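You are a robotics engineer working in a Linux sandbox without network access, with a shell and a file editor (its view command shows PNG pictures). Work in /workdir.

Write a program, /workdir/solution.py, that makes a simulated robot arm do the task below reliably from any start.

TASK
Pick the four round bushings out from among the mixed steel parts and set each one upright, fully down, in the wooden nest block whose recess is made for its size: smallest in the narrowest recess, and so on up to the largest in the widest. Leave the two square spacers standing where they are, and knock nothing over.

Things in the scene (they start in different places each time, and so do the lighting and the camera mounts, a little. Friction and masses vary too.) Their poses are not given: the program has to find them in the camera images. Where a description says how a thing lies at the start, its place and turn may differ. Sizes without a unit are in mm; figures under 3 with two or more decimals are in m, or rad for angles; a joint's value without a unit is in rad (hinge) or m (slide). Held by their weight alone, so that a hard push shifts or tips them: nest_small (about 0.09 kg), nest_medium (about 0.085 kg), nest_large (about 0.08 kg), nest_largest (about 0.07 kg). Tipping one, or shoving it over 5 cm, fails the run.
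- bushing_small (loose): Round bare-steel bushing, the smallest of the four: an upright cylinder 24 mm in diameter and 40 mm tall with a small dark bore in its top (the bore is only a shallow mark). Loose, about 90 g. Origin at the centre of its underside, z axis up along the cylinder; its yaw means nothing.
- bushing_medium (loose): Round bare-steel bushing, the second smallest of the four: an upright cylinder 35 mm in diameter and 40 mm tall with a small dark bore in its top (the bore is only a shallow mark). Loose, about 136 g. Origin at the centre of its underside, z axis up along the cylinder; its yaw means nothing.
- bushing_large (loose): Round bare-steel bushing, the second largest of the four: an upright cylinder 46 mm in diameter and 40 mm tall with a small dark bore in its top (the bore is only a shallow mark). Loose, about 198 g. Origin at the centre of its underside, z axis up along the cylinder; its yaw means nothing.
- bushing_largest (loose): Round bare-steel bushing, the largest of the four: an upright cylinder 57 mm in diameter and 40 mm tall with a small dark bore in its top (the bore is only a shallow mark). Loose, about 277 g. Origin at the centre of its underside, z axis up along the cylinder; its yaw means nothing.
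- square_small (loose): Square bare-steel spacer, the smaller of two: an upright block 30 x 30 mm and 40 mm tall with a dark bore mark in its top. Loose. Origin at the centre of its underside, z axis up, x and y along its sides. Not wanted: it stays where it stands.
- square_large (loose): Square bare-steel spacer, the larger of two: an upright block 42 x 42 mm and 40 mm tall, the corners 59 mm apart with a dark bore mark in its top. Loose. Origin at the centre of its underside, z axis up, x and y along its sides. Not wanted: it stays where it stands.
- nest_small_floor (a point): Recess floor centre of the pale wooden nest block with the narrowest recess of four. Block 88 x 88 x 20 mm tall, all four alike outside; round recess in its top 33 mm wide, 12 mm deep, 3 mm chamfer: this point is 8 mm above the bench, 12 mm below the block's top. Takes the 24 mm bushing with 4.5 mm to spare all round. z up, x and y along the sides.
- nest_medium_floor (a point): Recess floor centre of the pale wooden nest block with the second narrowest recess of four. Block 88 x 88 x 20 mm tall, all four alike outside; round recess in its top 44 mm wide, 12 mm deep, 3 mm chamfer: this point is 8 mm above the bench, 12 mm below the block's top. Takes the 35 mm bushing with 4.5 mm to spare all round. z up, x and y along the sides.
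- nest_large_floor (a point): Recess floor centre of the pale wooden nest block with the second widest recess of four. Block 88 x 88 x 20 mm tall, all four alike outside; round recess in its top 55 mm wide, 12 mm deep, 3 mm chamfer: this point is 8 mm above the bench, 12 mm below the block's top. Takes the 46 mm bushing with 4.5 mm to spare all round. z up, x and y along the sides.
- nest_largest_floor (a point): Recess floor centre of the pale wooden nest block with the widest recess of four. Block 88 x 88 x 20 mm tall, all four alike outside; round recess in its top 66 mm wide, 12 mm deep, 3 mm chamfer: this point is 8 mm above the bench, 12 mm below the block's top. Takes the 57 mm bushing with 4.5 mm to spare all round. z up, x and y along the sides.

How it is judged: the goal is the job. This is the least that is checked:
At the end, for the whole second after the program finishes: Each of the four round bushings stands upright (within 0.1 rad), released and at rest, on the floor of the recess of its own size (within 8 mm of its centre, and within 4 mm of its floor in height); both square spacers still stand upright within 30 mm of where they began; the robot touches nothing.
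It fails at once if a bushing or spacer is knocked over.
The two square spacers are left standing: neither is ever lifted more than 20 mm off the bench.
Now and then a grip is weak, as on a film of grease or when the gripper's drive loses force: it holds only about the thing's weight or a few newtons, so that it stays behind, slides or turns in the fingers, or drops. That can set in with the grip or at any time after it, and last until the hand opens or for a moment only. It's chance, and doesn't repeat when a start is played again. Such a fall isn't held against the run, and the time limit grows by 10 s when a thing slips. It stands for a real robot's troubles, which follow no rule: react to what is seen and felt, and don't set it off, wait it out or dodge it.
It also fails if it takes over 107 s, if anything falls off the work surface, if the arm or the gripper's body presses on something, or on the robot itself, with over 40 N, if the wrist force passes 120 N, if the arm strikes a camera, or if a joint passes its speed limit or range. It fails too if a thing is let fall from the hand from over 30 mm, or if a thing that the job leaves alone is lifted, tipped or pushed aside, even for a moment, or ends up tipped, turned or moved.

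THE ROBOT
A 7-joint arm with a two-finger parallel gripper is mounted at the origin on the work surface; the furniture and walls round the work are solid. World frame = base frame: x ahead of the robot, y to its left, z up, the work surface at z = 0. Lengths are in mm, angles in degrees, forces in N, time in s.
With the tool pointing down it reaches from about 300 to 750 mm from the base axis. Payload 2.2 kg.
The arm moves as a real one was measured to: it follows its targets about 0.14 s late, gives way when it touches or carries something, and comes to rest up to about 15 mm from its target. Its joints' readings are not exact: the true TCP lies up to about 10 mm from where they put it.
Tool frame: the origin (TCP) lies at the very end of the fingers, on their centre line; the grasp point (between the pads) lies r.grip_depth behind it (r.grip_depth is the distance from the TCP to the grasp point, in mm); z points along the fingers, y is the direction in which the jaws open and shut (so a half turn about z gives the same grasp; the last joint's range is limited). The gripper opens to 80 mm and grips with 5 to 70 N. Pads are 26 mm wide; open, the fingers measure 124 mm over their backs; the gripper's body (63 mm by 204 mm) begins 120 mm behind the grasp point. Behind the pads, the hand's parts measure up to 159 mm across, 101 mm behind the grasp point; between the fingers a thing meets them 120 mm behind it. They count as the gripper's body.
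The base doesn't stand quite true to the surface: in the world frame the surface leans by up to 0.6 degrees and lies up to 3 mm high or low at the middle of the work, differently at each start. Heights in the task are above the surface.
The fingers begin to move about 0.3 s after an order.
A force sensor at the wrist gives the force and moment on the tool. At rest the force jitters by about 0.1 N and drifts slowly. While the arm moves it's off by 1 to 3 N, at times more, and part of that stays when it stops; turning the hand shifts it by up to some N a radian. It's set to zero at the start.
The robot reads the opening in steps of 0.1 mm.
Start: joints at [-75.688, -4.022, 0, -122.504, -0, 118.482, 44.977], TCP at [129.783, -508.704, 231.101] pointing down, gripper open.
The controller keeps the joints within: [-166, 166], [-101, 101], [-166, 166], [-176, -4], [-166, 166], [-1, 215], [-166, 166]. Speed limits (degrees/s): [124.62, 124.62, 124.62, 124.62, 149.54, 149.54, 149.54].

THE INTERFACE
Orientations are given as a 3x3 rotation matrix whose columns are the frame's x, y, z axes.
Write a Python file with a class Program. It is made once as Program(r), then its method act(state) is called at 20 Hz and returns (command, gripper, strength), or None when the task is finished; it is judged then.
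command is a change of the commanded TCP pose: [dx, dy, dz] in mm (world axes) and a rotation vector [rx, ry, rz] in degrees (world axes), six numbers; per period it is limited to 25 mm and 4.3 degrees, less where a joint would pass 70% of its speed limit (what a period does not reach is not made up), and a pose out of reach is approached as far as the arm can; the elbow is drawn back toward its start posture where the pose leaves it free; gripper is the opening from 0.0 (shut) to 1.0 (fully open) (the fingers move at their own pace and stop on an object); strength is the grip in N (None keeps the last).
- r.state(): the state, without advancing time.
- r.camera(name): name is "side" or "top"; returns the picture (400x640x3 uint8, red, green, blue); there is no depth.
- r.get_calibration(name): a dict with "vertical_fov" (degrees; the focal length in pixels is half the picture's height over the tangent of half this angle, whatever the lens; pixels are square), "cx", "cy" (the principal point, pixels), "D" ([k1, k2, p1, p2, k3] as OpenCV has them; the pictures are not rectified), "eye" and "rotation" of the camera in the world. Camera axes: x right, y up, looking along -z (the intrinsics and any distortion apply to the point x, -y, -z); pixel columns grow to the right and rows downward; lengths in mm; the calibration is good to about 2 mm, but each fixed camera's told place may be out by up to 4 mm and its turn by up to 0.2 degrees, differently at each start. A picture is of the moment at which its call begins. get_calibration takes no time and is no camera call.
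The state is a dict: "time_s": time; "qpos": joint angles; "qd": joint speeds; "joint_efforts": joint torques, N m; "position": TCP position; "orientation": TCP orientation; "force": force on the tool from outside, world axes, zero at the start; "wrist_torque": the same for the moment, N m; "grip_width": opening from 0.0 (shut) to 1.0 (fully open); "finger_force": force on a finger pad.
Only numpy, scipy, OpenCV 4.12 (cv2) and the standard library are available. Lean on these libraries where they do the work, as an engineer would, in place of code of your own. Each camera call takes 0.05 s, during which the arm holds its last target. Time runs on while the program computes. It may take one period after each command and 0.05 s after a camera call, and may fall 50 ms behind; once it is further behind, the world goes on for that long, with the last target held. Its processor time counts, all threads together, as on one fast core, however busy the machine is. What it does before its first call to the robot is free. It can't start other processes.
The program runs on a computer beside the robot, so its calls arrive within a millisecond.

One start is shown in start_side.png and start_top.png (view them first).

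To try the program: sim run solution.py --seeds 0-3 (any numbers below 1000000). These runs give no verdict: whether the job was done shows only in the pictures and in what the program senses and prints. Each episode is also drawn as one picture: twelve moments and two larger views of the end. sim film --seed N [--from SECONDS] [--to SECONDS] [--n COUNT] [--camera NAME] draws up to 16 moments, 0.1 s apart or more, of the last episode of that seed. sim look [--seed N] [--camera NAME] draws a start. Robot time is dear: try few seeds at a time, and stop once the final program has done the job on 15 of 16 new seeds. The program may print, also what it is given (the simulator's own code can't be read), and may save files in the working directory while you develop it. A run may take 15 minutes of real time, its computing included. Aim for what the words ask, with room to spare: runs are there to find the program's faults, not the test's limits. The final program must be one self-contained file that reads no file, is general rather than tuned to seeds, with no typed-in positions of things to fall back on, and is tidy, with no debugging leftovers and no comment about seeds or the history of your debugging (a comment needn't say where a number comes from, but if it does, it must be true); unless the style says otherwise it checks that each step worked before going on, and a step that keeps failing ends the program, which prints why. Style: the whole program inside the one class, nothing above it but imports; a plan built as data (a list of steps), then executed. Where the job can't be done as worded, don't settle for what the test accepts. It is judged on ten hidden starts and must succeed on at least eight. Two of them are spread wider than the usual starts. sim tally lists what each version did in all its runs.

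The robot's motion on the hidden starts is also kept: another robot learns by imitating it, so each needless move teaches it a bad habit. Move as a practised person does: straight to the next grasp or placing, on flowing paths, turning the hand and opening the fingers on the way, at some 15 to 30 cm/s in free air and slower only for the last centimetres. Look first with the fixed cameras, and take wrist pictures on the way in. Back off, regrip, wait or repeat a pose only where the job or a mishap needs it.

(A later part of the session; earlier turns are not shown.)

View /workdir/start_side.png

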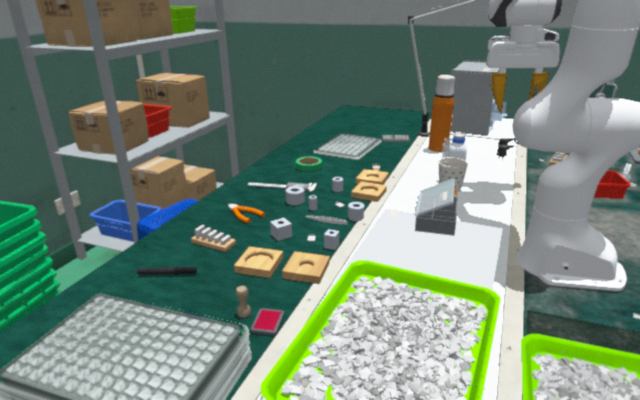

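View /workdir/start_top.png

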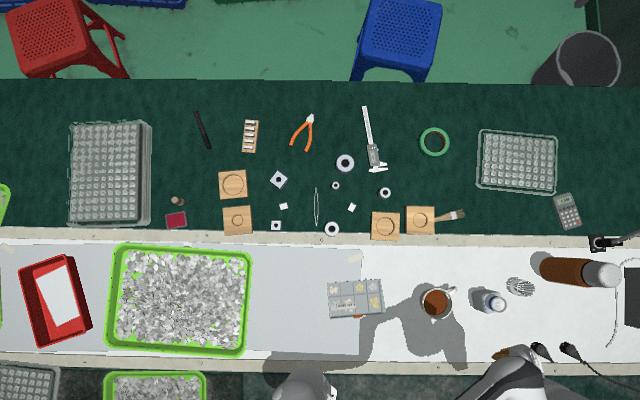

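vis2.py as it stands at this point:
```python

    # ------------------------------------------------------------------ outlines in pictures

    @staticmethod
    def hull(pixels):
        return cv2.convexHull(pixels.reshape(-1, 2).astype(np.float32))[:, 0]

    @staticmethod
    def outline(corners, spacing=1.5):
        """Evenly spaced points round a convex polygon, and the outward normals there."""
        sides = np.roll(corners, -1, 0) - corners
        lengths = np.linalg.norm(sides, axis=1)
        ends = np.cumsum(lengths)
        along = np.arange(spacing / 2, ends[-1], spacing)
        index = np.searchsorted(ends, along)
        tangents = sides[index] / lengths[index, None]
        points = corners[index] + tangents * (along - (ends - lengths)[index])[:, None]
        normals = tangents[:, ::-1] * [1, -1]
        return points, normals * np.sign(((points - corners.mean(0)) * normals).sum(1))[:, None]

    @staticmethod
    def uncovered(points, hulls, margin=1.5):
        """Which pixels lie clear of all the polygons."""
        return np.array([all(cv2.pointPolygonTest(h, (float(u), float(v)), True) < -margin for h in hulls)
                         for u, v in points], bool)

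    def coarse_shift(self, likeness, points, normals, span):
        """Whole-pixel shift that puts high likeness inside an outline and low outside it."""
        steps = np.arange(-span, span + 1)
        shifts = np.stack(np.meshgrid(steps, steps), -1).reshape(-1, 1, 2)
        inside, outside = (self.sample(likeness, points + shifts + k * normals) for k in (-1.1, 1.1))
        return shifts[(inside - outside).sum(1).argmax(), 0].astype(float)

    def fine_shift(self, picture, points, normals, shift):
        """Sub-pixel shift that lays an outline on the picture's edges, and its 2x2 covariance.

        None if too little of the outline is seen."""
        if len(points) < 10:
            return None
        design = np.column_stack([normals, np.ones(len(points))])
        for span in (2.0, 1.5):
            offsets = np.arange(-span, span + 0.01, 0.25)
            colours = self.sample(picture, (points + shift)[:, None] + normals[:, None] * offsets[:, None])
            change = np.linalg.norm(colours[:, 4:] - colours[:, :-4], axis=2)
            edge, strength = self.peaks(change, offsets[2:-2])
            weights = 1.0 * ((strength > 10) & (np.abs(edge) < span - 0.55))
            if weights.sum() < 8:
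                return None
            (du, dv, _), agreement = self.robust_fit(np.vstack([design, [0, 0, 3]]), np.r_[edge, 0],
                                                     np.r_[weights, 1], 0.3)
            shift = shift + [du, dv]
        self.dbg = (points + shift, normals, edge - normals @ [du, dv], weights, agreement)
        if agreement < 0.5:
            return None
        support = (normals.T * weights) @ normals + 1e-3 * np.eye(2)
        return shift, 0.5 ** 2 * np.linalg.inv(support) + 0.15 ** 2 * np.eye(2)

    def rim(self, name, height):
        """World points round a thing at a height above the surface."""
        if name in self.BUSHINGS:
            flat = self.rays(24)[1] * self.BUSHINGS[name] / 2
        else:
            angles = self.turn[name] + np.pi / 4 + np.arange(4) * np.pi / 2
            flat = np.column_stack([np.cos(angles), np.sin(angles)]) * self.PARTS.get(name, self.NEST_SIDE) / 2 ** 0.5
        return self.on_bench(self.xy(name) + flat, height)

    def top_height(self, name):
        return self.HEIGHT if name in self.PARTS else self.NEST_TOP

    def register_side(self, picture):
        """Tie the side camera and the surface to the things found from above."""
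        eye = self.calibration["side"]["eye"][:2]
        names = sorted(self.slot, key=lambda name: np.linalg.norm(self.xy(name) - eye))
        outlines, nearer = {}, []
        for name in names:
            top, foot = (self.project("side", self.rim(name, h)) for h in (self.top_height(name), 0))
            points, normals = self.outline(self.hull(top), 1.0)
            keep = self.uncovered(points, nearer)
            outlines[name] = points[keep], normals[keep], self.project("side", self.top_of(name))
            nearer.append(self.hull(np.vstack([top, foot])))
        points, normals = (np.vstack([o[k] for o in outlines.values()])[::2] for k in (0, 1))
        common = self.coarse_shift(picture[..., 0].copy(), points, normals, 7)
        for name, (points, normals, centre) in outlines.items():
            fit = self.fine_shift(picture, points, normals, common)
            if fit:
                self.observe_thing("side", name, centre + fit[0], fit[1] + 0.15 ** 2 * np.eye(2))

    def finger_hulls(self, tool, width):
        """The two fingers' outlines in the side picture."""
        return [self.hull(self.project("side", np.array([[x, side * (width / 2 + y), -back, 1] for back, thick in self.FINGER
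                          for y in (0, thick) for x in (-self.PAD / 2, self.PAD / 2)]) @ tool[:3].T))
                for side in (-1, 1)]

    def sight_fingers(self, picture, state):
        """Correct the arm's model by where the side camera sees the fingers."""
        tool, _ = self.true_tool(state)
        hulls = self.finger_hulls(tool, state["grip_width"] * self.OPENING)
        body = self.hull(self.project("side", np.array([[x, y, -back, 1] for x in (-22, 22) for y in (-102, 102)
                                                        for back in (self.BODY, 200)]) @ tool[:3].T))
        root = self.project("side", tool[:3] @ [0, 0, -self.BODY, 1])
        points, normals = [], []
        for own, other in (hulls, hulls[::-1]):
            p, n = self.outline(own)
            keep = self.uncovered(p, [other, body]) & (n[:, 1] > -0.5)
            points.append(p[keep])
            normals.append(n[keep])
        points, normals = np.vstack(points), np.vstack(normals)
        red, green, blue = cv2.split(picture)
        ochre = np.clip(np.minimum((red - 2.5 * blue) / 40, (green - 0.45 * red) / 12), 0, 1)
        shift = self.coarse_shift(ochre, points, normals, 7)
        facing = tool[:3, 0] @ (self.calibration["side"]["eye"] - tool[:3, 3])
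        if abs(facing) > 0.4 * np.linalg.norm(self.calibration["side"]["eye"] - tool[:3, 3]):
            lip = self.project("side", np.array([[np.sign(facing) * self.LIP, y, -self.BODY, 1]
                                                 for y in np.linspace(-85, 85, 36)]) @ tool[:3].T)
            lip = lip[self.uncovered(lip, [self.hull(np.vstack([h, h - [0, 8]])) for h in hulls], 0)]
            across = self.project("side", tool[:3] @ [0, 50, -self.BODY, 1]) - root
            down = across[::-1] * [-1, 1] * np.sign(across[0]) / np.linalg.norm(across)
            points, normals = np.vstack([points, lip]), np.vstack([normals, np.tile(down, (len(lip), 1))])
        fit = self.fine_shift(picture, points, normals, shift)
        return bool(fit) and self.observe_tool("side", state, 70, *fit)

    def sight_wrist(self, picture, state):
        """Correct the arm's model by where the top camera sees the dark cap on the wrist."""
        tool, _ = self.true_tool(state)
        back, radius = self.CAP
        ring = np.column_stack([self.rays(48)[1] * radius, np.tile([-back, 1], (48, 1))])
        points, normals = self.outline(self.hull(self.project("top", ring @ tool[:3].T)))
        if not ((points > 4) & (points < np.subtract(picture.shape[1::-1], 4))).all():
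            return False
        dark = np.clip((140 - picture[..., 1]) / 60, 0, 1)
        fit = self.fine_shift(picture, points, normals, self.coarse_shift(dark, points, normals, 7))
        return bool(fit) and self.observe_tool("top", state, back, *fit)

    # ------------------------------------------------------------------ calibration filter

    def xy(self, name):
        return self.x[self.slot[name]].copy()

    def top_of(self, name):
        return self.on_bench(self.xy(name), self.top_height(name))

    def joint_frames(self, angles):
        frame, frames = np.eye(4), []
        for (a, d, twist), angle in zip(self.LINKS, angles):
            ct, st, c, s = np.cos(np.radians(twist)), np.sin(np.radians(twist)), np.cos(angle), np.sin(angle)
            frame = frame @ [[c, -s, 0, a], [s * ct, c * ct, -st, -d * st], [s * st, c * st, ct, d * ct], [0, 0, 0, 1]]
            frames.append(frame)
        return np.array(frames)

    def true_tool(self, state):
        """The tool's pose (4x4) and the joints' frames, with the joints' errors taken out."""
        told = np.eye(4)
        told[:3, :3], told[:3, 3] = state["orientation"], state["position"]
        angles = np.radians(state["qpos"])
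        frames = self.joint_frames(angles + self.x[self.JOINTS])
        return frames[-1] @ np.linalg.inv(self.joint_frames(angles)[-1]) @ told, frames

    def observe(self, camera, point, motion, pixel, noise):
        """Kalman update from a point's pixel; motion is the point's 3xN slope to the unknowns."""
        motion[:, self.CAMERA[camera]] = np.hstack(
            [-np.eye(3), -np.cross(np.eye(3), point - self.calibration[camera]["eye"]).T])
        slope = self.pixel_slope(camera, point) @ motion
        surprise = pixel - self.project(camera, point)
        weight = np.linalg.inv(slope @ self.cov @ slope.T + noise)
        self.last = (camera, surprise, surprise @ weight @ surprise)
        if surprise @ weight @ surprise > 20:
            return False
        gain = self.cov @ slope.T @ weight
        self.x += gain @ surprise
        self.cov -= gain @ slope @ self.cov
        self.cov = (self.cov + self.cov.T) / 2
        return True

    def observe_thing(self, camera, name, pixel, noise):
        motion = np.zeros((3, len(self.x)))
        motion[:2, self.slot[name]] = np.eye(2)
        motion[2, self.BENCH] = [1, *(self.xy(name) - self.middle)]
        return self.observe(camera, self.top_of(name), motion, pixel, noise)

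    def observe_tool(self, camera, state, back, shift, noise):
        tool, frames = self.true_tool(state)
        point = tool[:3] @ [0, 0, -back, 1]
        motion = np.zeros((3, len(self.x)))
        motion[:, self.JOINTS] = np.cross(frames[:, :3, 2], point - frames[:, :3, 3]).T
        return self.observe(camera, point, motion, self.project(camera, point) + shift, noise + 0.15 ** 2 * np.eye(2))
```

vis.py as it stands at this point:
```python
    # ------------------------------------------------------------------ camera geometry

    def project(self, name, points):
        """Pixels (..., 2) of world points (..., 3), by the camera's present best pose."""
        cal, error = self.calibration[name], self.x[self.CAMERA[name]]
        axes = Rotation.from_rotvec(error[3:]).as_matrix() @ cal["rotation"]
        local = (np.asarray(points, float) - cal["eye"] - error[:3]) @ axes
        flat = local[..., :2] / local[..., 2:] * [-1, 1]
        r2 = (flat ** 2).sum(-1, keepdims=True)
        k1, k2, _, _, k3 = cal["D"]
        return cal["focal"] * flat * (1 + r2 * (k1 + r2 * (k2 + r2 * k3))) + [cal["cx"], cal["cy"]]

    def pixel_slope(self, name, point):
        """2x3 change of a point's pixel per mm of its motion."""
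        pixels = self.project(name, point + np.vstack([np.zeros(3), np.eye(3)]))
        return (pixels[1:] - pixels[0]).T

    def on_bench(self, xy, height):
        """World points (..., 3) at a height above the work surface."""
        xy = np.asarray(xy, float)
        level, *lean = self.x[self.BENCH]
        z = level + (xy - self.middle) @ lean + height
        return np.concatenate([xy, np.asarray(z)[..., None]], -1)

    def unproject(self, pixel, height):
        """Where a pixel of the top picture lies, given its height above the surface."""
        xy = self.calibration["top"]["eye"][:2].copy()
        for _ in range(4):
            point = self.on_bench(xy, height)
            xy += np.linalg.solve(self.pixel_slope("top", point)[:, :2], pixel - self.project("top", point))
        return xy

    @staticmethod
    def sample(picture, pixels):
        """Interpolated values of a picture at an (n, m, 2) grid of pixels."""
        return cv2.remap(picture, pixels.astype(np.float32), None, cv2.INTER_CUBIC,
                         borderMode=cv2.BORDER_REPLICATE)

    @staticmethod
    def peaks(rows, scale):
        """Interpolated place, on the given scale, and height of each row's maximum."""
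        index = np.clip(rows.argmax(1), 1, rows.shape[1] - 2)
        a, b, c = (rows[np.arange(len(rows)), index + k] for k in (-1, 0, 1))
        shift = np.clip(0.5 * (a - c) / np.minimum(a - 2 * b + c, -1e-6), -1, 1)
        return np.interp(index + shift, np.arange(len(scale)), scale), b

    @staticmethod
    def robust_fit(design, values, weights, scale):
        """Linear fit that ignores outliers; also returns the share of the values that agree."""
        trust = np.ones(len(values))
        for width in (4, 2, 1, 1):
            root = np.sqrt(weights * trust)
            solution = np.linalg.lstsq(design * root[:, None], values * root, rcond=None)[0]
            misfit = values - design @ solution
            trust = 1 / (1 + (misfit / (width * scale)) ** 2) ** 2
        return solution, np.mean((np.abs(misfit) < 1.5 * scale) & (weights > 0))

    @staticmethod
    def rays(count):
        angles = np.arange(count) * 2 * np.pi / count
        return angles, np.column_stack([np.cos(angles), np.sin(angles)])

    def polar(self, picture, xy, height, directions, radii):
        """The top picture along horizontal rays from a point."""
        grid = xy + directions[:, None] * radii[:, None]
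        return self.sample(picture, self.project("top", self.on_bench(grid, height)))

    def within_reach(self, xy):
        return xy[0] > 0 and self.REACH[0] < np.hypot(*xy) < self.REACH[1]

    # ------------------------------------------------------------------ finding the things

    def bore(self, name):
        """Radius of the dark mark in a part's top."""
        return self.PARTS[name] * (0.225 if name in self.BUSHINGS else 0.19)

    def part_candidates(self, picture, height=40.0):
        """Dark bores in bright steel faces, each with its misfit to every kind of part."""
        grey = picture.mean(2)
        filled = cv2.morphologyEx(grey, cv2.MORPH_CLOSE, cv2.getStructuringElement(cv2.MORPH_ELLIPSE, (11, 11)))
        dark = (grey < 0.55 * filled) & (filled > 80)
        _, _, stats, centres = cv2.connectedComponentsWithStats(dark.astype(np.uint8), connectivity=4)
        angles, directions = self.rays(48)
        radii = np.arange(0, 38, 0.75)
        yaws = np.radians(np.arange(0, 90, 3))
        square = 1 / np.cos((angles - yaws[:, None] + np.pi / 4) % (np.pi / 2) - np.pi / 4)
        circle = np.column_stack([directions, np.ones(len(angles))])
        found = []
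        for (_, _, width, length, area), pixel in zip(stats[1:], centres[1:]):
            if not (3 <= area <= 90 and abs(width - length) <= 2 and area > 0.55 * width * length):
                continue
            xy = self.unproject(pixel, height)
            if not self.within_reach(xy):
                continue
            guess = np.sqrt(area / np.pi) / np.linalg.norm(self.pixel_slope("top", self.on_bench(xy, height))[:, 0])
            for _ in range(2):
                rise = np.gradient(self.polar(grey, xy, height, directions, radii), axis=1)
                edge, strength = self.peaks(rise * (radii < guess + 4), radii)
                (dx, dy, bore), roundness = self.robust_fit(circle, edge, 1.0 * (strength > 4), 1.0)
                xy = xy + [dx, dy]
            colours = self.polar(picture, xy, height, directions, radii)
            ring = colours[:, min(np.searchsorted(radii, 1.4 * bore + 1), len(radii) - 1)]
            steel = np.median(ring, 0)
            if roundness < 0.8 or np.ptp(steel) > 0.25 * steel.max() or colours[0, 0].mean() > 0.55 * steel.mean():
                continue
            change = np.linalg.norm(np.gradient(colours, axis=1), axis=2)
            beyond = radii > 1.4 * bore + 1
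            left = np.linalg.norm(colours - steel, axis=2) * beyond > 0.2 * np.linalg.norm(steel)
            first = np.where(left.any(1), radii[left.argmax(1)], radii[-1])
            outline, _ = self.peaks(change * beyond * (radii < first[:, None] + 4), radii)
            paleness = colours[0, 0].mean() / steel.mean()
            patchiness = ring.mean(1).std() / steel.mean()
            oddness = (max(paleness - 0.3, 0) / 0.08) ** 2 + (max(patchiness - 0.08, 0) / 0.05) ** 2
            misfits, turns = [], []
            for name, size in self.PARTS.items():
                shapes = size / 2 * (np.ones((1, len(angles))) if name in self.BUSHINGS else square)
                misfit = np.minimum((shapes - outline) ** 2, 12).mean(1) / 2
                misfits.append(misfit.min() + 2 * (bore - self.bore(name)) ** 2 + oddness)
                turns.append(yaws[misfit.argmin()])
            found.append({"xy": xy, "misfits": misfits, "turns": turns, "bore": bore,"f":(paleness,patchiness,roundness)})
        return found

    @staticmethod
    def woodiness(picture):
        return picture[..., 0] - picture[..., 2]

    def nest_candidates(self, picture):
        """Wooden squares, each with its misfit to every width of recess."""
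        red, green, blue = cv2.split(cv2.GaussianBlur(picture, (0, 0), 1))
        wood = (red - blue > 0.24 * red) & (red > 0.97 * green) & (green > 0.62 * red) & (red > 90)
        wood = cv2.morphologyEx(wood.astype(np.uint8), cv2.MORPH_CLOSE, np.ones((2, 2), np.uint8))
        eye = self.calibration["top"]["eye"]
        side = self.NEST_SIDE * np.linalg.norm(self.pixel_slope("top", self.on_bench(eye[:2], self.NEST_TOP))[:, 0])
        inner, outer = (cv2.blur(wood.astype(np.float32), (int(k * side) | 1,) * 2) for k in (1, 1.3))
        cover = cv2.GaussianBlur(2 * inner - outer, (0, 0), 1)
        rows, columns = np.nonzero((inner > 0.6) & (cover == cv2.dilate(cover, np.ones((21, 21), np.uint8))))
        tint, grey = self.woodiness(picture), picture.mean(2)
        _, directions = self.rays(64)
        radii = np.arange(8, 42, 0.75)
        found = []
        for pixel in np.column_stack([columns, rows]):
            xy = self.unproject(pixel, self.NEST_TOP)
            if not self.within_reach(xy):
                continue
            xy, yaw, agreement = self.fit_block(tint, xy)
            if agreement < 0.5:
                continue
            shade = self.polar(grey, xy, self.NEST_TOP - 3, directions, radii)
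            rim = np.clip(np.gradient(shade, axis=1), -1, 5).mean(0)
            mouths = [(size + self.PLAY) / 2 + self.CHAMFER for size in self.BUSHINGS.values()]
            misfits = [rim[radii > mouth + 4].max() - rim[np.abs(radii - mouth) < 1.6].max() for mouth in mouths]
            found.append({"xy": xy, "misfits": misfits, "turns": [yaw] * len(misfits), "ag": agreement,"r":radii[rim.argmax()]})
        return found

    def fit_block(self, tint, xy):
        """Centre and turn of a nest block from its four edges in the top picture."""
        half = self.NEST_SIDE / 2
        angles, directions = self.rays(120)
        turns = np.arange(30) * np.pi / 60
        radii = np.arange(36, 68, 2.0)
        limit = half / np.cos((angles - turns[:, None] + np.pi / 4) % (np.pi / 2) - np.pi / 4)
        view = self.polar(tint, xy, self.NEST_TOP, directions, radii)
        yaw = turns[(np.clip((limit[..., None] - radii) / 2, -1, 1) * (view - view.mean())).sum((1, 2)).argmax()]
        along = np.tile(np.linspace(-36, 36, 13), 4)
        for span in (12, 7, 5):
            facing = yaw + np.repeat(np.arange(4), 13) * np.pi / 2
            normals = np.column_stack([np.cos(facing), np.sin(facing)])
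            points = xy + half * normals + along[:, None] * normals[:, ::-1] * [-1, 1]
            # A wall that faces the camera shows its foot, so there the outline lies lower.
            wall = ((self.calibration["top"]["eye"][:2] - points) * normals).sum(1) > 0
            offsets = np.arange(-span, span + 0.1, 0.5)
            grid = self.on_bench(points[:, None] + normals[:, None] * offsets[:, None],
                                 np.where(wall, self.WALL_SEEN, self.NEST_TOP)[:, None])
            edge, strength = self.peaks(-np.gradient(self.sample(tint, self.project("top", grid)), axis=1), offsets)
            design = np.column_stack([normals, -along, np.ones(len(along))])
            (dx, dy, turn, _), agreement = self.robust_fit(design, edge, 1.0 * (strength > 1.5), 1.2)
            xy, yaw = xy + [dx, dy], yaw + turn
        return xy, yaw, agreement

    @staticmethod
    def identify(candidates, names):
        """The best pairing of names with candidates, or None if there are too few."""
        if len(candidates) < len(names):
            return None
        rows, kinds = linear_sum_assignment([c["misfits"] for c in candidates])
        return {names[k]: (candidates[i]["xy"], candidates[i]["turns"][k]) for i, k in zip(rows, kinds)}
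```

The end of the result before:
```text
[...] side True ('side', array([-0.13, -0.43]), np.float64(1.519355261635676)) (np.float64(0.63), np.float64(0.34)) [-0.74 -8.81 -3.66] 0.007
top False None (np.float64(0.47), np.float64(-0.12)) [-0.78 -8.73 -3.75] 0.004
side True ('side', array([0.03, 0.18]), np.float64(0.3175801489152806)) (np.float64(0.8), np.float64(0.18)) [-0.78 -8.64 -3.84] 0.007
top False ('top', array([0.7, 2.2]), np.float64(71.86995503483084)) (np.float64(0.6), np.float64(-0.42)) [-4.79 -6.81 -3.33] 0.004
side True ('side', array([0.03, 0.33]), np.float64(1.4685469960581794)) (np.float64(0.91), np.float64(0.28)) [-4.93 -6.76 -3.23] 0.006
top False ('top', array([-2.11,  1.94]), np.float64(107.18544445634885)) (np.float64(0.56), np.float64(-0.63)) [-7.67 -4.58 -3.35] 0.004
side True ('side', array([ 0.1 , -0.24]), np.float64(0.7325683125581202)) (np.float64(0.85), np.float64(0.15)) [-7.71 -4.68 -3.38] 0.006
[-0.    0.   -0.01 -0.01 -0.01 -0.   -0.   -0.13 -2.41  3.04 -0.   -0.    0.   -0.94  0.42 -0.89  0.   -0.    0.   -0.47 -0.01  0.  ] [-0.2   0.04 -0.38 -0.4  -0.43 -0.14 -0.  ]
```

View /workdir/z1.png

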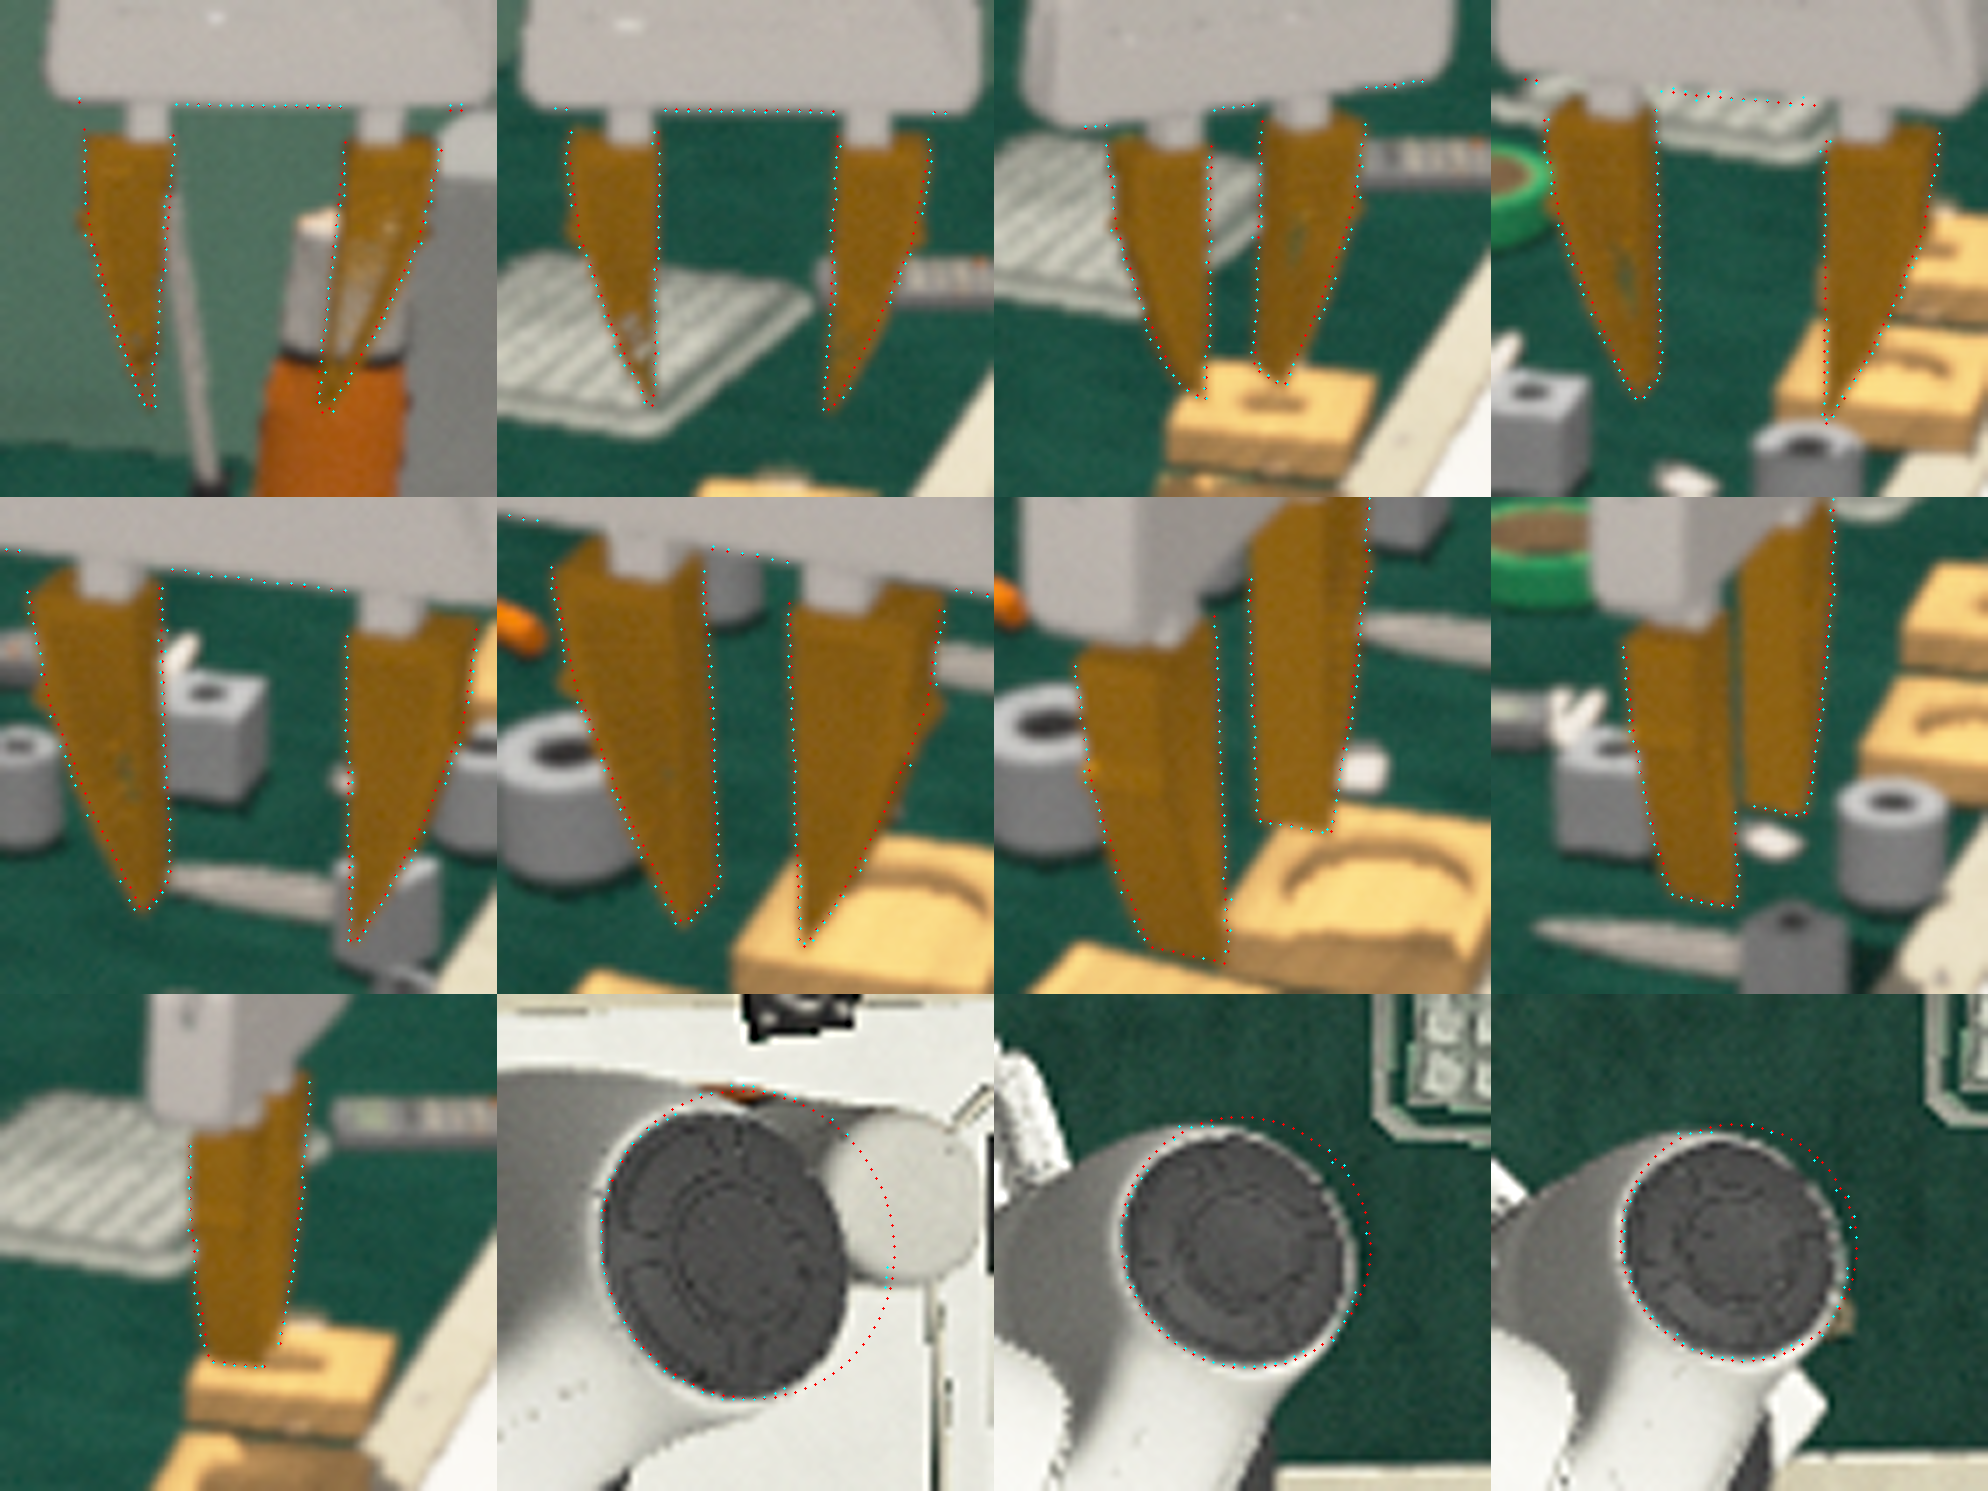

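```bash
cd /workdir; cat > t3.py <<'E'
exec(open('t2.py').read().split("T={'top'")[0])
from scipy.optimize import least_squares
for c,st,im in d['pics']:
    if c=='side':p.sight_fingers(im.astype(np.float32),st)
obs=[];T=[]
for c,st,im in d['pics'][2::2]:
    tool,fr=p.true_tool(st);g=im[...,1].astype(np.float32)
    ring=np.column_stack([p.rays(48)[1]*32,np.tile([-395,1],(48,1))])
    pts,n=p.outline(p.hull(p.project('top',ring@tool[:3].T)));sh=p.coarse_shift(np.clip((140-g)/60,0,1),pts,n,9)
    off=np.arange(-3,3.01,.25);v=p.sample(g,(pts+sh)[:,None]+n[:,None]*off[:,None]);e,s=p.peaks(v[:,4:]-v[:,:-4],off[2:-2])
    E=(pts+sh+n*e[:,None])[s>25];obs.append((fr[5],E))
    c0=np.round(E.mean(0));v=cv2.resize(cv2.getRectSubPix(im,(61,61),tuple(c0)),None,fx=7,fy=7,interpolation=cv2.INTER_CUBIC)[...,::-1].copy()
    for a in E: cv2.circle(v,tuple(np.round((a-c0+30.5)*7-.5).astype(int)),1,(0,0,255),-1)
    T.append(v)
cv2.imwrite('z1.png',np.vstack([np.hstack(T[i:i+3]) for i in(0,3,6)]))
a=np.linspace(0,2*np.pi,90,endpoint=False)
def res(k):
    P6=np.column_stack([k[0]+k[3]*np.cos(a),k[1]+k[4]*np.cos(a)+k[7]*np.cos(2*a),k[2]+k[5]*np.sin(a),a*0+1]);o=[]
    for F,E in obs:
        px=p.project('top',P6@F[:3].T);c=px.mean(0)
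        r=np.interp(np.arctan2(*(E-c).T),np.arctan2(*(px-c).T),np.linalg.norm(px-c,axis=1),period=2*np.pi)
        o.append(np.linalg.norm(E-c,axis=1)-r)
    return o
r=least_squares(lambda k:np.r_[np.concatenate(res(k)),k[6]],[88,80,0,32,0,32,0,0],loss='cauchy',f_scale=.3);print(r.x,[(np.abs(o).mean().round(2)) for o in res(r.x)])
E
python3 t3.py | tail -1
```

View /workdir/z1.png

```text
[86.68 71.24 -3.08 34.25 -7.17 33.71  0.   -0.49] [np.float64(0.22), np.float64(0.29), np.float64(0.29), np.float64(0.15), np.float64(0.3), np.float64(0.33), np.float64(0.38), np.float64(0.19), np.float64(0.21)]
```

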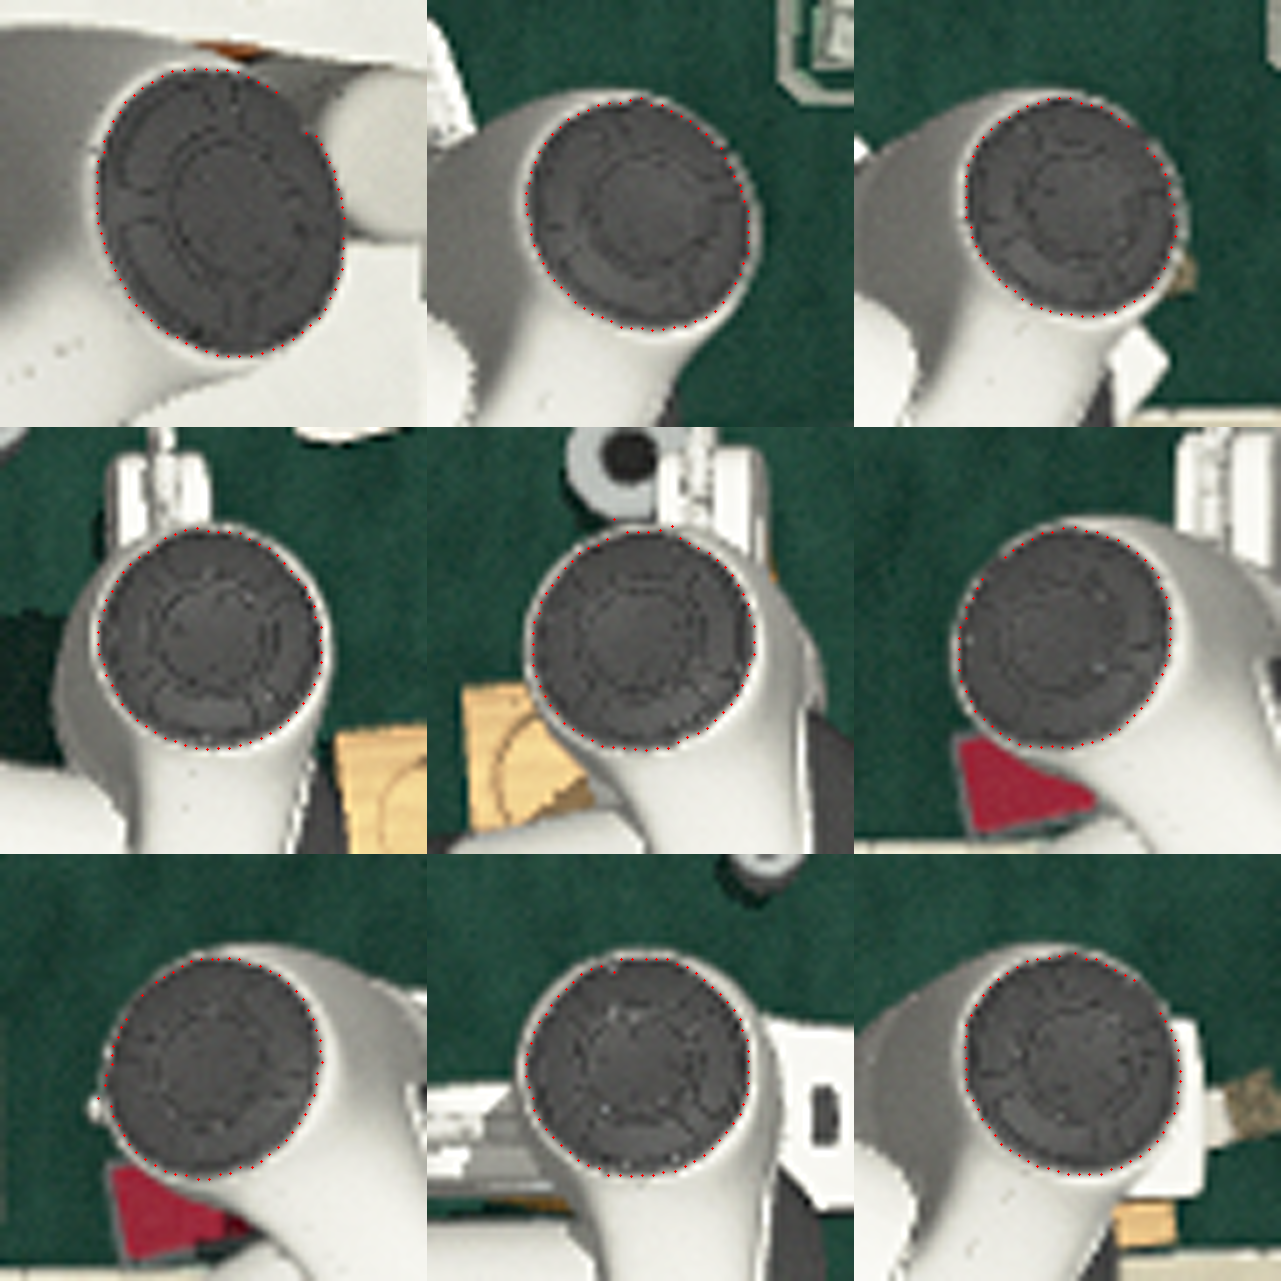

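```bash
cd /workdir; python3 - <<'E'
s=open('vis2.py').read()
a=s.index('        tool, _ = self.true_tool(state)\n        back, radius = self.CAP'); b=s.index('    # ------------------------------------------------------------------ calibration filter')
s=s[:a]+'''        link = self.true_tool(state)[1][5, :3]
        centre = link @ [*self.CAP_CENTRE, 1]
        ring = centre + self.rays(48)[1] @ self.CAP_AXES @ link[:, :3].T
        points, normals = self.outline(self.hull(self.project("top", ring)))
        if not ((points > 4) & (points < np.subtract(picture.shape[1::-1], 4))).all():
            return False
        shift = self.coarse_shift(np.clip((140 - picture[..., 1]) / 60, 0, 1), points, normals, 8)
        fit = self.fine_shift(picture, points, normals, shift, outward=1)
        return bool(fit) and self.observe_arm("top", state, centre, *fit)

'''+s[b:]
s=s.replace('self.observe_tool("side", state, 70, *fit)','self.observe_arm("side", state, tool[:3] @ [0, 0, -self.BODY / 2, 1], *fit)')
s=s.replace('''    def observe_tool(self, camera, state, back, shift, noise):
        tool, frames = self.true_tool(state)
        point = tool[:3] @ [0, 0, -back, 1]
''','''    def observe_arm(self, camera, state, point, shift, noise):
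        frames = self.true_tool(state)[1]
''')
s=s.replace("normals, shift):\n        \"\"\"Sub","normals, shift, outward=0):\n        \"\"\"Sub")
s=s.replace('''        None if too little of the outline is seen."""''','''        outward is 1 if it is brighter outside, -1 if darker, 0 if either. None if too little is seen."""''')
s=s.replace('''            change = np.linalg.norm(colours[:, 4:] - colours[:, :-4], axis=2)
''','''            change = colours[:, 4:] - colours[:, :-4]
            change = outward * change.sum(2) / 3 ** 0.5 if outward else np.linalg.norm(change, axis=2)
''')
open('vis2.py','w').write(s)
s=open('vis.py').read()
s=s.replace(', "bore": bore,"f":(paleness,patchiness,roundness)}','}').replace(', "ag": agreement,"r":radii[rim.argmax()]}','}')
open('vis.py','w').write(s)
E
cat > head.py <<'E'
import itertools

import cv2
import numpy as np
from scipy.optimize import linear_sum_assignment
from scipy.spatial.transform import Rotation


class Program:
    """Sets four round bushings into the nests of their size.

    The top camera finds the things. While the arm travels, both cameras sight the hand, and a
    Kalman filter over the joints' errors, the cameras' errors, the surface's lean and the things'
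    places brings the arm and the things into one frame. Lengths are in mm, angles in radians.
    """

    # The things.
    BUSHINGS = {"bushing_small": 24, "bushing_medium": 35, "bushing_large": 46, "bushing_largest": 57}
    PARTS = {**BUSHINGS, "square_small": 30, "square_large": 42}
    NESTS = {name: name.replace("bushing", "nest") for name in BUSHINGS}
    HEIGHT = 40
    NEST_SIDE, NEST_TOP, NEST_FLOOR, PLAY, CHAMFER = 88, 20, 8, 9, 3
    WALL_SEEN = 6                     # height at which a nest's shaded wall fades into the bench

    # The robot.
    REACH = (300, 800)
    LINKS = [(0, 333, 0), (0, 0, -90), (0, 316, 90), (82.5, 0, 90),
             (-82.5, 384, -90), (0, 0, 90), (88, 0, 90)]            # a, d, twist in degrees
    OPENING, PAD = 80, 26
    FINGER = [(0, 1.5), (38, 19), (80, 34), (123, 39.5)]            # distance behind the TCP, thickness
    BODY, LIP = 139, 18               # lower edge of the hand's body: behind the TCP, off centre
    CAP_CENTRE = (87, 71.5, 0)        # dark cap on the wrist, in the sixth link's frame
    CAP_AXES = ((34.2, -7.2, 0), (0, 0, 33.7))
    LAG, PERIOD = 0.15, 0.05

    # The motion.
    GRASP = 18                        # TCP above a held bushing's underside
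    GRIP = 35                         # N
    CLEARANCE = 22                    # over whatever lies under the path
    SPEED, ACCELERATION, TURN_SPEED = 280, 900, 1.2
    CONTACT = 3.5                     # N
    TRIES = 4

    # Where the filter keeps its unknowns; the things' places follow.
    JOINTS, CAMERA, BENCH = slice(0, 7), {"top": slice(7, 13), "side": slice(13, 19)}, slice(19, 22)

    def __init__(self, r):
        self.r = r
        self.calibration = {name: r.get_calibration(name) for name in self.CAMERA}
        for cal in self.calibration.values():
            cal["focal"] = 200 / np.tan(np.radians(cal["vertical_fov"]) / 2)
        things = [*self.PARTS, *self.NESTS.values()]
        self.slot = {name: slice(22 + 2 * i, 24 + 2 * i) for i, name in enumerate(things)}
        self.turn = dict.fromkeys(things, 0.0)
        self.base = dict.fromkeys(things, 0.0)        # height of each thing's underside
        spread = np.r_[[0.006] * 7, ([2.5] * 3 + [0.002] * 3) * 2, 2, 0.005, 0.005, np.zeros(2 * len(things))]
        self.x, self.cov = np.zeros(len(spread)), np.diag(spread ** 2)
        self.middle = np.array([np.mean(self.REACH), 0])

        self.state = r.state()
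        self.commanded = self.state["position"].copy()
        self.commanded_turn = Rotation.from_matrix(self.state["orientation"])
        self.goal = self.commanded.copy()
        self.yaw = np.arctan2(*self.state["orientation"][1::-1, 0])
        self.history = [np.r_[self.state["time_s"] - self.PERIOD, self.goal, self.yaw]]
        self.trim = np.zeros(6)       # integral action on place and turn
        self.error = np.zeros(3)      # where the TCP should be by now, less where it is
        self.opening = self.OPENING
        self.held = None
        self.grasp_offset = np.zeros(3)
        self.steps = self.execute()

    def act(self, state):
        self.state = state
        return next(self.steps, None)

    # ------------------------------------------------------------------ the plan

    def execute(self):
        """Run the plan. Each step returns None if it worked, or else what went wrong."""
        problem = self.survey() and self.survey() and self.survey()
        if problem:
            print("Stopped:", problem)
            return
        plan, failures = self.make_plan(), dict.fromkeys(self.BUSHINGS, 0)
        while plan:
            action, name = plan.pop(0)
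            problem = yield from getattr(self, action)(name)
            if problem:
                failures[name] += 1
                print(f"{name}: {action} failed, {problem}")
                if failures[name] >= self.TRIES:
                    print(f"Stopped: {name} went wrong {self.TRIES} times")
                    return
                plan = [("find", name), *self.transfer(name), *(step for step in plan if step[1] != name)]
        print("All four bushings are seated")

    @staticmethod
    def transfer(name):
        return [("pick", name), ("place", name), ("leave", name)]

    def make_plan(self):
        """The steps, with the bushings in the order that makes the least empty travel."""
        def travel(order):
            starts = [self.goal[:2]] + [self.xy(self.NESTS[name]) for name in order]
            return sum(np.linalg.norm(self.xy(name) - start) for name, start in zip(order, starts))
        return [step for name in min(itertools.permutations(self.BUSHINGS), key=travel)
                for step in self.transfer(name)]

    # ------------------------------------------------------------------ the steps

    def survey(self):
        picture = self.picture("top")
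        parts = self.identify(self.part_candidates(picture), list(self.PARTS))
        nests = self.identify(self.nest_candidates(picture), list(self.NESTS.values()))
        if not parts or not nests:
            return "the top camera does not show all the " + ("nests" if parts else "steel parts")
        for name, (xy, turn) in {**parts, **nests}.items():
            self.x[self.slot[name]], self.turn[name] = xy, turn
        for name, pixel in [(name, self.project("top", self.top_of(name))) for name in self.slot]:
            self.forget(name)
            self.observe_thing("top", name, pixel, 0.2 ** 2 * np.eye(2))
        self.register_side(self.picture("side"))

    def pick(self, name):
        size = self.BUSHINGS[name]
        opening = min(size + 22, self.OPENING)
        yaw = self.choose_yaw([(self.xy(name), opening), (self.xy(self.NESTS[name]), size + 14)], name)

        def target():
            return self.on_bench(self.xy(name), self.base[name] + self.GRASP)

        for left in self.travel(target, yaw, entry=self.HEIGHT - self.GRASP, tolerance=4):
            if self.height() > self.HEIGHT + self.NEST_FLOOR + 5:
                self.opening = opening
            if left < 0.15:
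                self.opening = 0
            yield self.follow()
        self.opening = 0
        for _ in range(30):
            yield self.follow()
            if self.state["finger_force"] > 0.6 * self.GRIP or self.width() < size - 5:
                break
        if abs(self.width() - size) > 3:
            return f"the fingers closed to {self.width():.0f} mm"
        tool = self.true_tool(self.state)[0]
        self.grasp_offset = (self.on_bench(self.xy(name), self.base[name]) - tool[:3, 3]) @ tool[:3, :3] * [1, 0, 1]
        self.held = name

    def place(self, name):
        nest, size = self.NESTS[name], self.BUSHINGS[name]
        yaw = self.choose_yaw([(self.xy(nest), size + 14)], name)
        hang = self.pointing_down(yaw).apply(self.grasp_offset)

        def target():
            return self.on_bench(self.xy(nest), self.NEST_FLOOR) - hang

        forces = []
        for left in self.travel(target, yaw, entry=self.NEST_TOP - self.NEST_FLOOR, tolerance=2, overrun=6):
            if self.width() < size - 4:
                self.held = None
                return "it slipped out of the fingers"
            forces.append(self.state["force"][2])
            if left < 1.2 and forces[-1] - np.median(forces[-14:-2]) > self.CONTACT:
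                break
            yield self.follow()
        self.halt()
        self.opening = size + 14
        self.held = None
        for _ in range(20):
            yield self.follow(steer=False)
            if self.width() > size + 4:
                break
        self.x[self.slot[name]], self.base[name] = self.xy(nest), self.NEST_FLOOR

    def leave(self, name):
        if all(self.base[n] for n in self.BUSHINGS):
            up = self.goal + [0, 0, 80]
            for _ in self.travel(lambda: up, self.yaw):
                yield self.follow()
            for _ in range(4):
                yield self.follow()

    def find(self, name):
        self.opening = self.OPENING
        aside = np.r_[self.goal[0] - 100, self.goal[1] + (250 if self.goal[1] < 0 else -250), 150]
        for _ in self.travel(lambda: aside, self.yaw):
            yield self.follow()
        picture = self.picture("top")
        kind = list(self.PARTS).index(name)
        best = min(self.part_candidates(picture), key=lambda c: c["misfits"][kind])
        self.x[self.slot[name]], self.base[name] = best["xy"], 0

    # ------------------------------------------------------------------ motion

    def picture(self, camera):
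        picture = self.r.camera(camera).astype(np.float32)
        self.state = self.r.state()
        return picture

    def sight(self, camera):
        state = self.r.state()
        (self.sight_wrist if camera == "top" else self.sight_fingers)(self.picture(camera), state)

    def width(self):
        return self.state["grip_width"] * self.OPENING

    def height(self):
        """The TCP's height above the surface."""
        place = self.true_tool(self.state)[0][:3, 3]
        return place[2] - self.on_bench(place[:2], 0)[2]

    @staticmethod
    def pointing_down(yaw):
        return Rotation.from_euler("xz", [np.pi, yaw])

    def gap(self, points, name):
        """Horizontal distance of points (..., 2) from a thing."""
        offset = points - self.xy(name)
        if name in self.BUSHINGS:
            return np.linalg.norm(offset, axis=-1) - self.BUSHINGS[name] / 2
        c, s = np.cos(self.turn[name]), np.sin(self.turn[name])
        beyond = np.abs(offset @ [[c, -s], [s, c]]) - self.PARTS.get(name, self.NEST_SIDE) / 2
        return np.linalg.norm(np.maximum(beyond, 0), axis=-1) + np.minimum(beyond.max(-1), 0)

    def choose_yaw(self, stops, name):
        """The hand's yaw that keeps the fingers clear at each (place, opening) with little turning."""
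        yaws = self.yaw + np.radians(np.arange(-180, 181, 5))
        along = np.column_stack([np.cos(yaws), np.sin(yaws)])[:, None]
        across = along[..., ::-1] * [1, -1]
        cost = np.abs(yaws - self.yaw)
        for weight, (xy, opening) in zip((1, 0.3), stops):
            last_joint = np.pi / 4 + np.arctan2(xy[1], xy[0]) - yaws
            cost += 1000 * weight * (np.abs(last_joint) > np.radians(152))
            view = xy - self.calibration["side"]["eye"][:2]
            cost += 1.5 * weight * (across[:, 0] @ view / np.linalg.norm(view)) ** 2
            for other in self.slot:
                rise = self.top_height(other) - self.GRASP
                if other == name or self.gap(xy, other) < 0:
                    continue
                back = opening / 2 + np.interp(rise + 4, *zip(*self.FINGER))
                corners = np.array([(x, y) for x in (-self.PAD / 2, 0, self.PAD / 2)
                                    for y in (-back, -opening / 2, opening / 2, back)])
                room = self.gap(xy + along * corners[:, :1] + across * corners[:, 1:], other).min(1)
                cost += weight * (np.maximum(14 - room, 0) / 4) ** 2
        return yaws[cost.argmin()]

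    def route(self, end):
        """Points along a way up, across and down to the end, with the corners rounded."""
        start = self.goal
        across = np.r_[end[:2] - start[:2], 0]
        distance = np.linalg.norm(across)
        if distance < 3:
            return np.linspace(start, end, 60)
        line = np.linspace(start[:2], end[:2], 60)
        under = [self.top_height(name) for name in self.slot
                 if name != self.held and self.gap(line, name).min() < 60]
        cruise = self.on_bench(line, max(under, default=0) + self.CLEARANCE)[:, 2].max()
        cruise += self.GRASP if self.held else 5
        first, last = np.r_[start[:2], max(cruise, start[2])], np.r_[end[:2], max(cruise, end[2])]
        reach = across / distance * min(60, distance / 2)
        if start[2] > cruise + 50:
            # From high up, stay high over the things round the base and swoop down at the end.
            last[2] = start[2] - 0.25 * (start[2] - cruise)
            corners = [(start, start + across / 3, last - across / 2), (last - across / 2, last, np.r_[end[:2], cruise])]
        else:
            corners = [(first - [0, 0, min(35, first[2] - start[2])], first, first + reach),
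                       (last - reach, last, last - [0, 0, min(25, last[2] - end[2])])]
        u = np.linspace(0, 1, 30)[:, None]
        points = np.vstack([start, *((1 - u) ** 2 * a + 2 * u * (1 - u) * b + u ** 2 * c for a, b, c in corners), end])
        run = np.r_[0, np.cumsum(np.linalg.norm(np.diff(points, axis=0), axis=1))]
        even = np.linspace(0, run[-1], int(run[-1] / 2) + 5)
        return np.column_stack([np.interp(even, run, axis) for axis in points.T])

    def timing(self, points, yaws, limit):
        """Time at each point of a route, within the limits of speed, turning and acceleration."""
        steps = np.maximum(np.linalg.norm(np.diff(points, axis=0), axis=1), 1e-6)
        step = steps.mean()
        bend = np.linalg.norm(np.gradient(np.gradient(points, axis=0), axis=0), axis=1) / step ** 2
        speed = np.minimum.reduce([limit, np.sqrt(self.ACCELERATION / (bend + 1e-9)),
                                   self.TURN_SPEED * step / (np.abs(np.gradient(yaws)) + 1e-9)])
        speed[0] = speed[-1] = 0
        for i in range(1, len(speed)):
            speed[i] = min(speed[i], np.sqrt(speed[i - 1] ** 2 + 2 * self.ACCELERATION * step))
        for i in range(len(speed) - 2, -1, -1):
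            speed[i] = min(speed[i], np.sqrt(speed[i + 1] ** 2 + 1.2 * self.ACCELERATION * step))
        return np.r_[0, np.cumsum(2 * steps / (speed[1:] + speed[:-1]))]

    def travel(self, target, yaw, entry=None, tolerance=0, overrun=0):
        """Move the goal to target(), which may shift as the filter learns; yields the time left.

        The last `entry` mm are tight: the goal eases off above them until the hand is within
        `tolerance` of its line. It creeps on `overrun` mm past the target to feel for contact."""
        planned = target()
        points = self.route(planned - [0, 0, overrun])
        flat = np.r_[0, np.cumsum(np.linalg.norm(np.diff(points[:, :2], axis=0), axis=1))]
        share = flat / flat[-1] if flat[-1] > 1 else np.linspace(0, 1, len(points))
        yaws = self.yaw + (yaw - self.yaw) * share ** 2 * (3 - 2 * share)
        above = points[:, 2] - planned[2]
        limit = np.full(len(points), float(self.SPEED))
        if entry:
            speeds = [15, 25, 50, 70, self.SPEED] if overrun else [60, 60, 90, 100, self.SPEED]
            slow = np.interp(above, [0, 3, entry, entry + 10, entry + 50], speeds)
            limit = np.where(share > 0.9, slow, limit)
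        times = self.timing(points, yaws, limit)
        arrival = np.interp(0.97, share, times)
        looks = [(arrival - lead, camera) for lead, camera in self.LOOKS[int(points[0, 2] > planned[2] + 150)]
                 if entry and arrival - lead > 0.3]
        clock, waited, before = 0.0, 0.0, self.r.state()["time_s"] - self.PERIOD
        while clock < times[-1]:
            if looks and clock >= looks[0][0]:
                self.sight(looks.pop(0)[1])
            passed, before = min(self.state["time_s"] - before, 0.15), self.state["time_s"]
            pace = 1.0
            if entry and clock > arrival and entry < self.goal[2] - target()[2] < entry + 14 and waited < 1.5:
                pace = np.clip(2 - np.linalg.norm(self.error[:2]) / tolerance * 1.2, 0, 1)
                waited += passed * (1 - pace)
            clock += passed * pace
            *place, self.yaw, done = (np.interp(clock, times, column) for column in (*points.T, yaws, share))
            self.goal = place + (target() - planned) * done
            yield times[-1] - clock

    LOOKS = ([(0.3, "top"), (0.1, "side")],
             [(1.0, "top"), (0.8, "side"), (0.55, "top"), (0.35, "side"), (0.1, "top"), (-0.1, "side")])

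    def halt(self):
        """Make the place where the hand is now the goal."""
        self.goal = self.true_tool(self.state)[0][:3, 3]
        self.history = [np.r_[self.state["time_s"] - self.PERIOD, self.goal, self.yaw]]

    def follow(self, steer=True):
        """One period's order: the goal, corrected for the joints' errors and for their friction."""
        now = self.state["time_s"]
        passed = min(now - self.history[-1][0], 0.1)
        self.history = self.history[-10:] + [np.r_[now, self.goal, self.yaw]]
        times, *columns = np.transpose(self.history)
        *due, due_yaw = (np.interp(now - self.LAG - self.PERIOD / 2, times, column) for column in columns)
        tool = self.true_tool(self.state)[0]
        self.error = due - tool[:3, 3]
        twist = (self.pointing_down(due_yaw) * Rotation.from_matrix(tool[:3, :3]).inv()).as_rotvec()
        push = np.clip(self.error, -8, 8) * steer
        self.trim = np.clip(self.trim + passed * np.r_[4 * push, 2.5 * np.clip(twist, -0.02, 0.02) * steer],
                            *np.outer([-1, 1], [20] * 3 + [0.05] * 3))
        move = self.goal - (tool[:3, 3] - self.state["position"]) + self.trim[:3] + 0.5 * push - self.commanded
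        turn = (Rotation.from_rotvec(self.trim[3:]) * self.pointing_down(self.yaw)
                * self.commanded_turn.inv()).as_rotvec(degrees=True)
        move *= min(1, 24 / (np.linalg.norm(move) + 1e-9))
        turn *= min(1, 4.2 / (np.linalg.norm(turn) + 1e-9))
        self.commanded += move
        self.commanded_turn = Rotation.from_rotvec(turn, degrees=True) * self.commanded_turn
        return np.r_[move, turn], self.opening / self.OPENING, self.GRIP

E
python3 - <<'E'
s=open('/workdir/vis2.py').read()
s=s.replace("return self.HEIGHT if name in self.PARTS else self.NEST_TOP","return self.base[name] + (self.HEIGHT if name in self.PARTS else self.NEST_TOP)")
s=s.replace('''    def joint_frames''','''    def forget(self, name):
        """Let the next sighting alone decide a thing's place."""
        slot = self.slot[name]
        self.cov[slot] = self.cov[:, slot] = 0
        self.cov[slot, slot] = 50 ** 2 * np.eye(2)

    def joint_frames''')
open('/workdir/solution.py','w').write(open('/workdir/head.py').read()+open('/workdir/vis.py').read()+s)
E
cat > devtail.py <<'E'

import pickle, time, os
Base = Program
class Rec:
    def __init__(s, r, d): s.r, s.d = r, d
    def state(s): return s.r.state()
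    def get_calibration(s, n): return s.r.get_calibration(n)
    def camera(s, n):
        st = s.r.state(); im = s.r.camera(n); s.d['pics'].append((n, st, im)); return im
class Program(Base):
    def __init__(s, r):
        s.d = {'pics': [], 'log': [], 'ev': []}
        super().__init__(Rec(r, s.d))
        s.d['cal'] = s.calibration
        s.fn = 'runs/%d.pkl' % (time.time() * 1000)
        s.phase = ''
        for a in ('pick', 'place', 'leave', 'find', 'check', 'right'):
            if hasattr(s, a): setattr(s, a, s.wrap(a, getattr(s, a)))
    def wrap(s, a, f):
        def g(name):
            s.phase = a + ' ' + name[8:]
            res = yield from f(name)
            s.d['ev'].append((s.state['time_s'], s.phase, res))
            if res: pickle.dump(s.d, open(s.fn, 'wb'))
            return res
        return g
    def halt(s):
        if s.phase.startswith('place'):
            n = 'nest_' + s.phase[6:]; T = s.true_tool(s.state)[0]
            b = T[:3, 3] + T[:3, :3] @ s.grasp_offset
            print('%.1f' % s.state['time_s'], s.phase, 'bottom-floor', (b - s.on_bench(s.xy(n), 8)).round(1), 'grasp', s.grasp_offset.round(1), 'yaw %.0f' % np.degrees(s.yaw), 'corr', (T[:3, 3] - s.state['position']).round(1))
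        super().halt()
    def act(s, st):
        o = super().act(st)
        s.d['log'].append(dict(st=s.state, goal=s.goal.copy(), err=s.error.copy(), trim=s.trim.copy(), ph=s.phase, op=s.opening, cmd=s.commanded.copy(), x=s.x.copy(), yaw=s.yaw, true=s.true_tool(s.state)[0][:3, 3]))
        if o is None:
            s.d['turn'] = s.turn
            s.picture('top'); s.picture('side')
            pickle.dump(s.d, open(s.fn, 'wb')); print(s.fn)
        return o
E
mkdir -p runs; cat solution.py devtail.py > dev.py; sim run dev.py --seeds 1
```

```text
seed 1: ran (26.98 s, 0.28 s of it while the program computed)
  peaks (forces smoothed over 0.04 s; joint_speed as a share of its limit): {'wrist_N': 6.72, 'joint_speed': 0.38}
  printed:
    6.6 place large bottom-floor [-2.4  1.3  0.1] grasp [-0.6 -0.  14. ] yaw -76 corr [-6.3 -2.3 -2.9]
    bushing_medium: pick failed, the fingers closed to 32 mm
    bushing_medium: pick failed, the fingers closed to 32 mm
    bushing_medium: pick failed, the fingers closed to 32 mm
    bushing_medium: pick failed, the fingers closed to 32 mm
    Stopped: bushing_medium went wrong 4 times
    runs/1799217270397.pkl
seed 1 drawn, picture: /workdir/pics/film_3_1.png
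1 run
```

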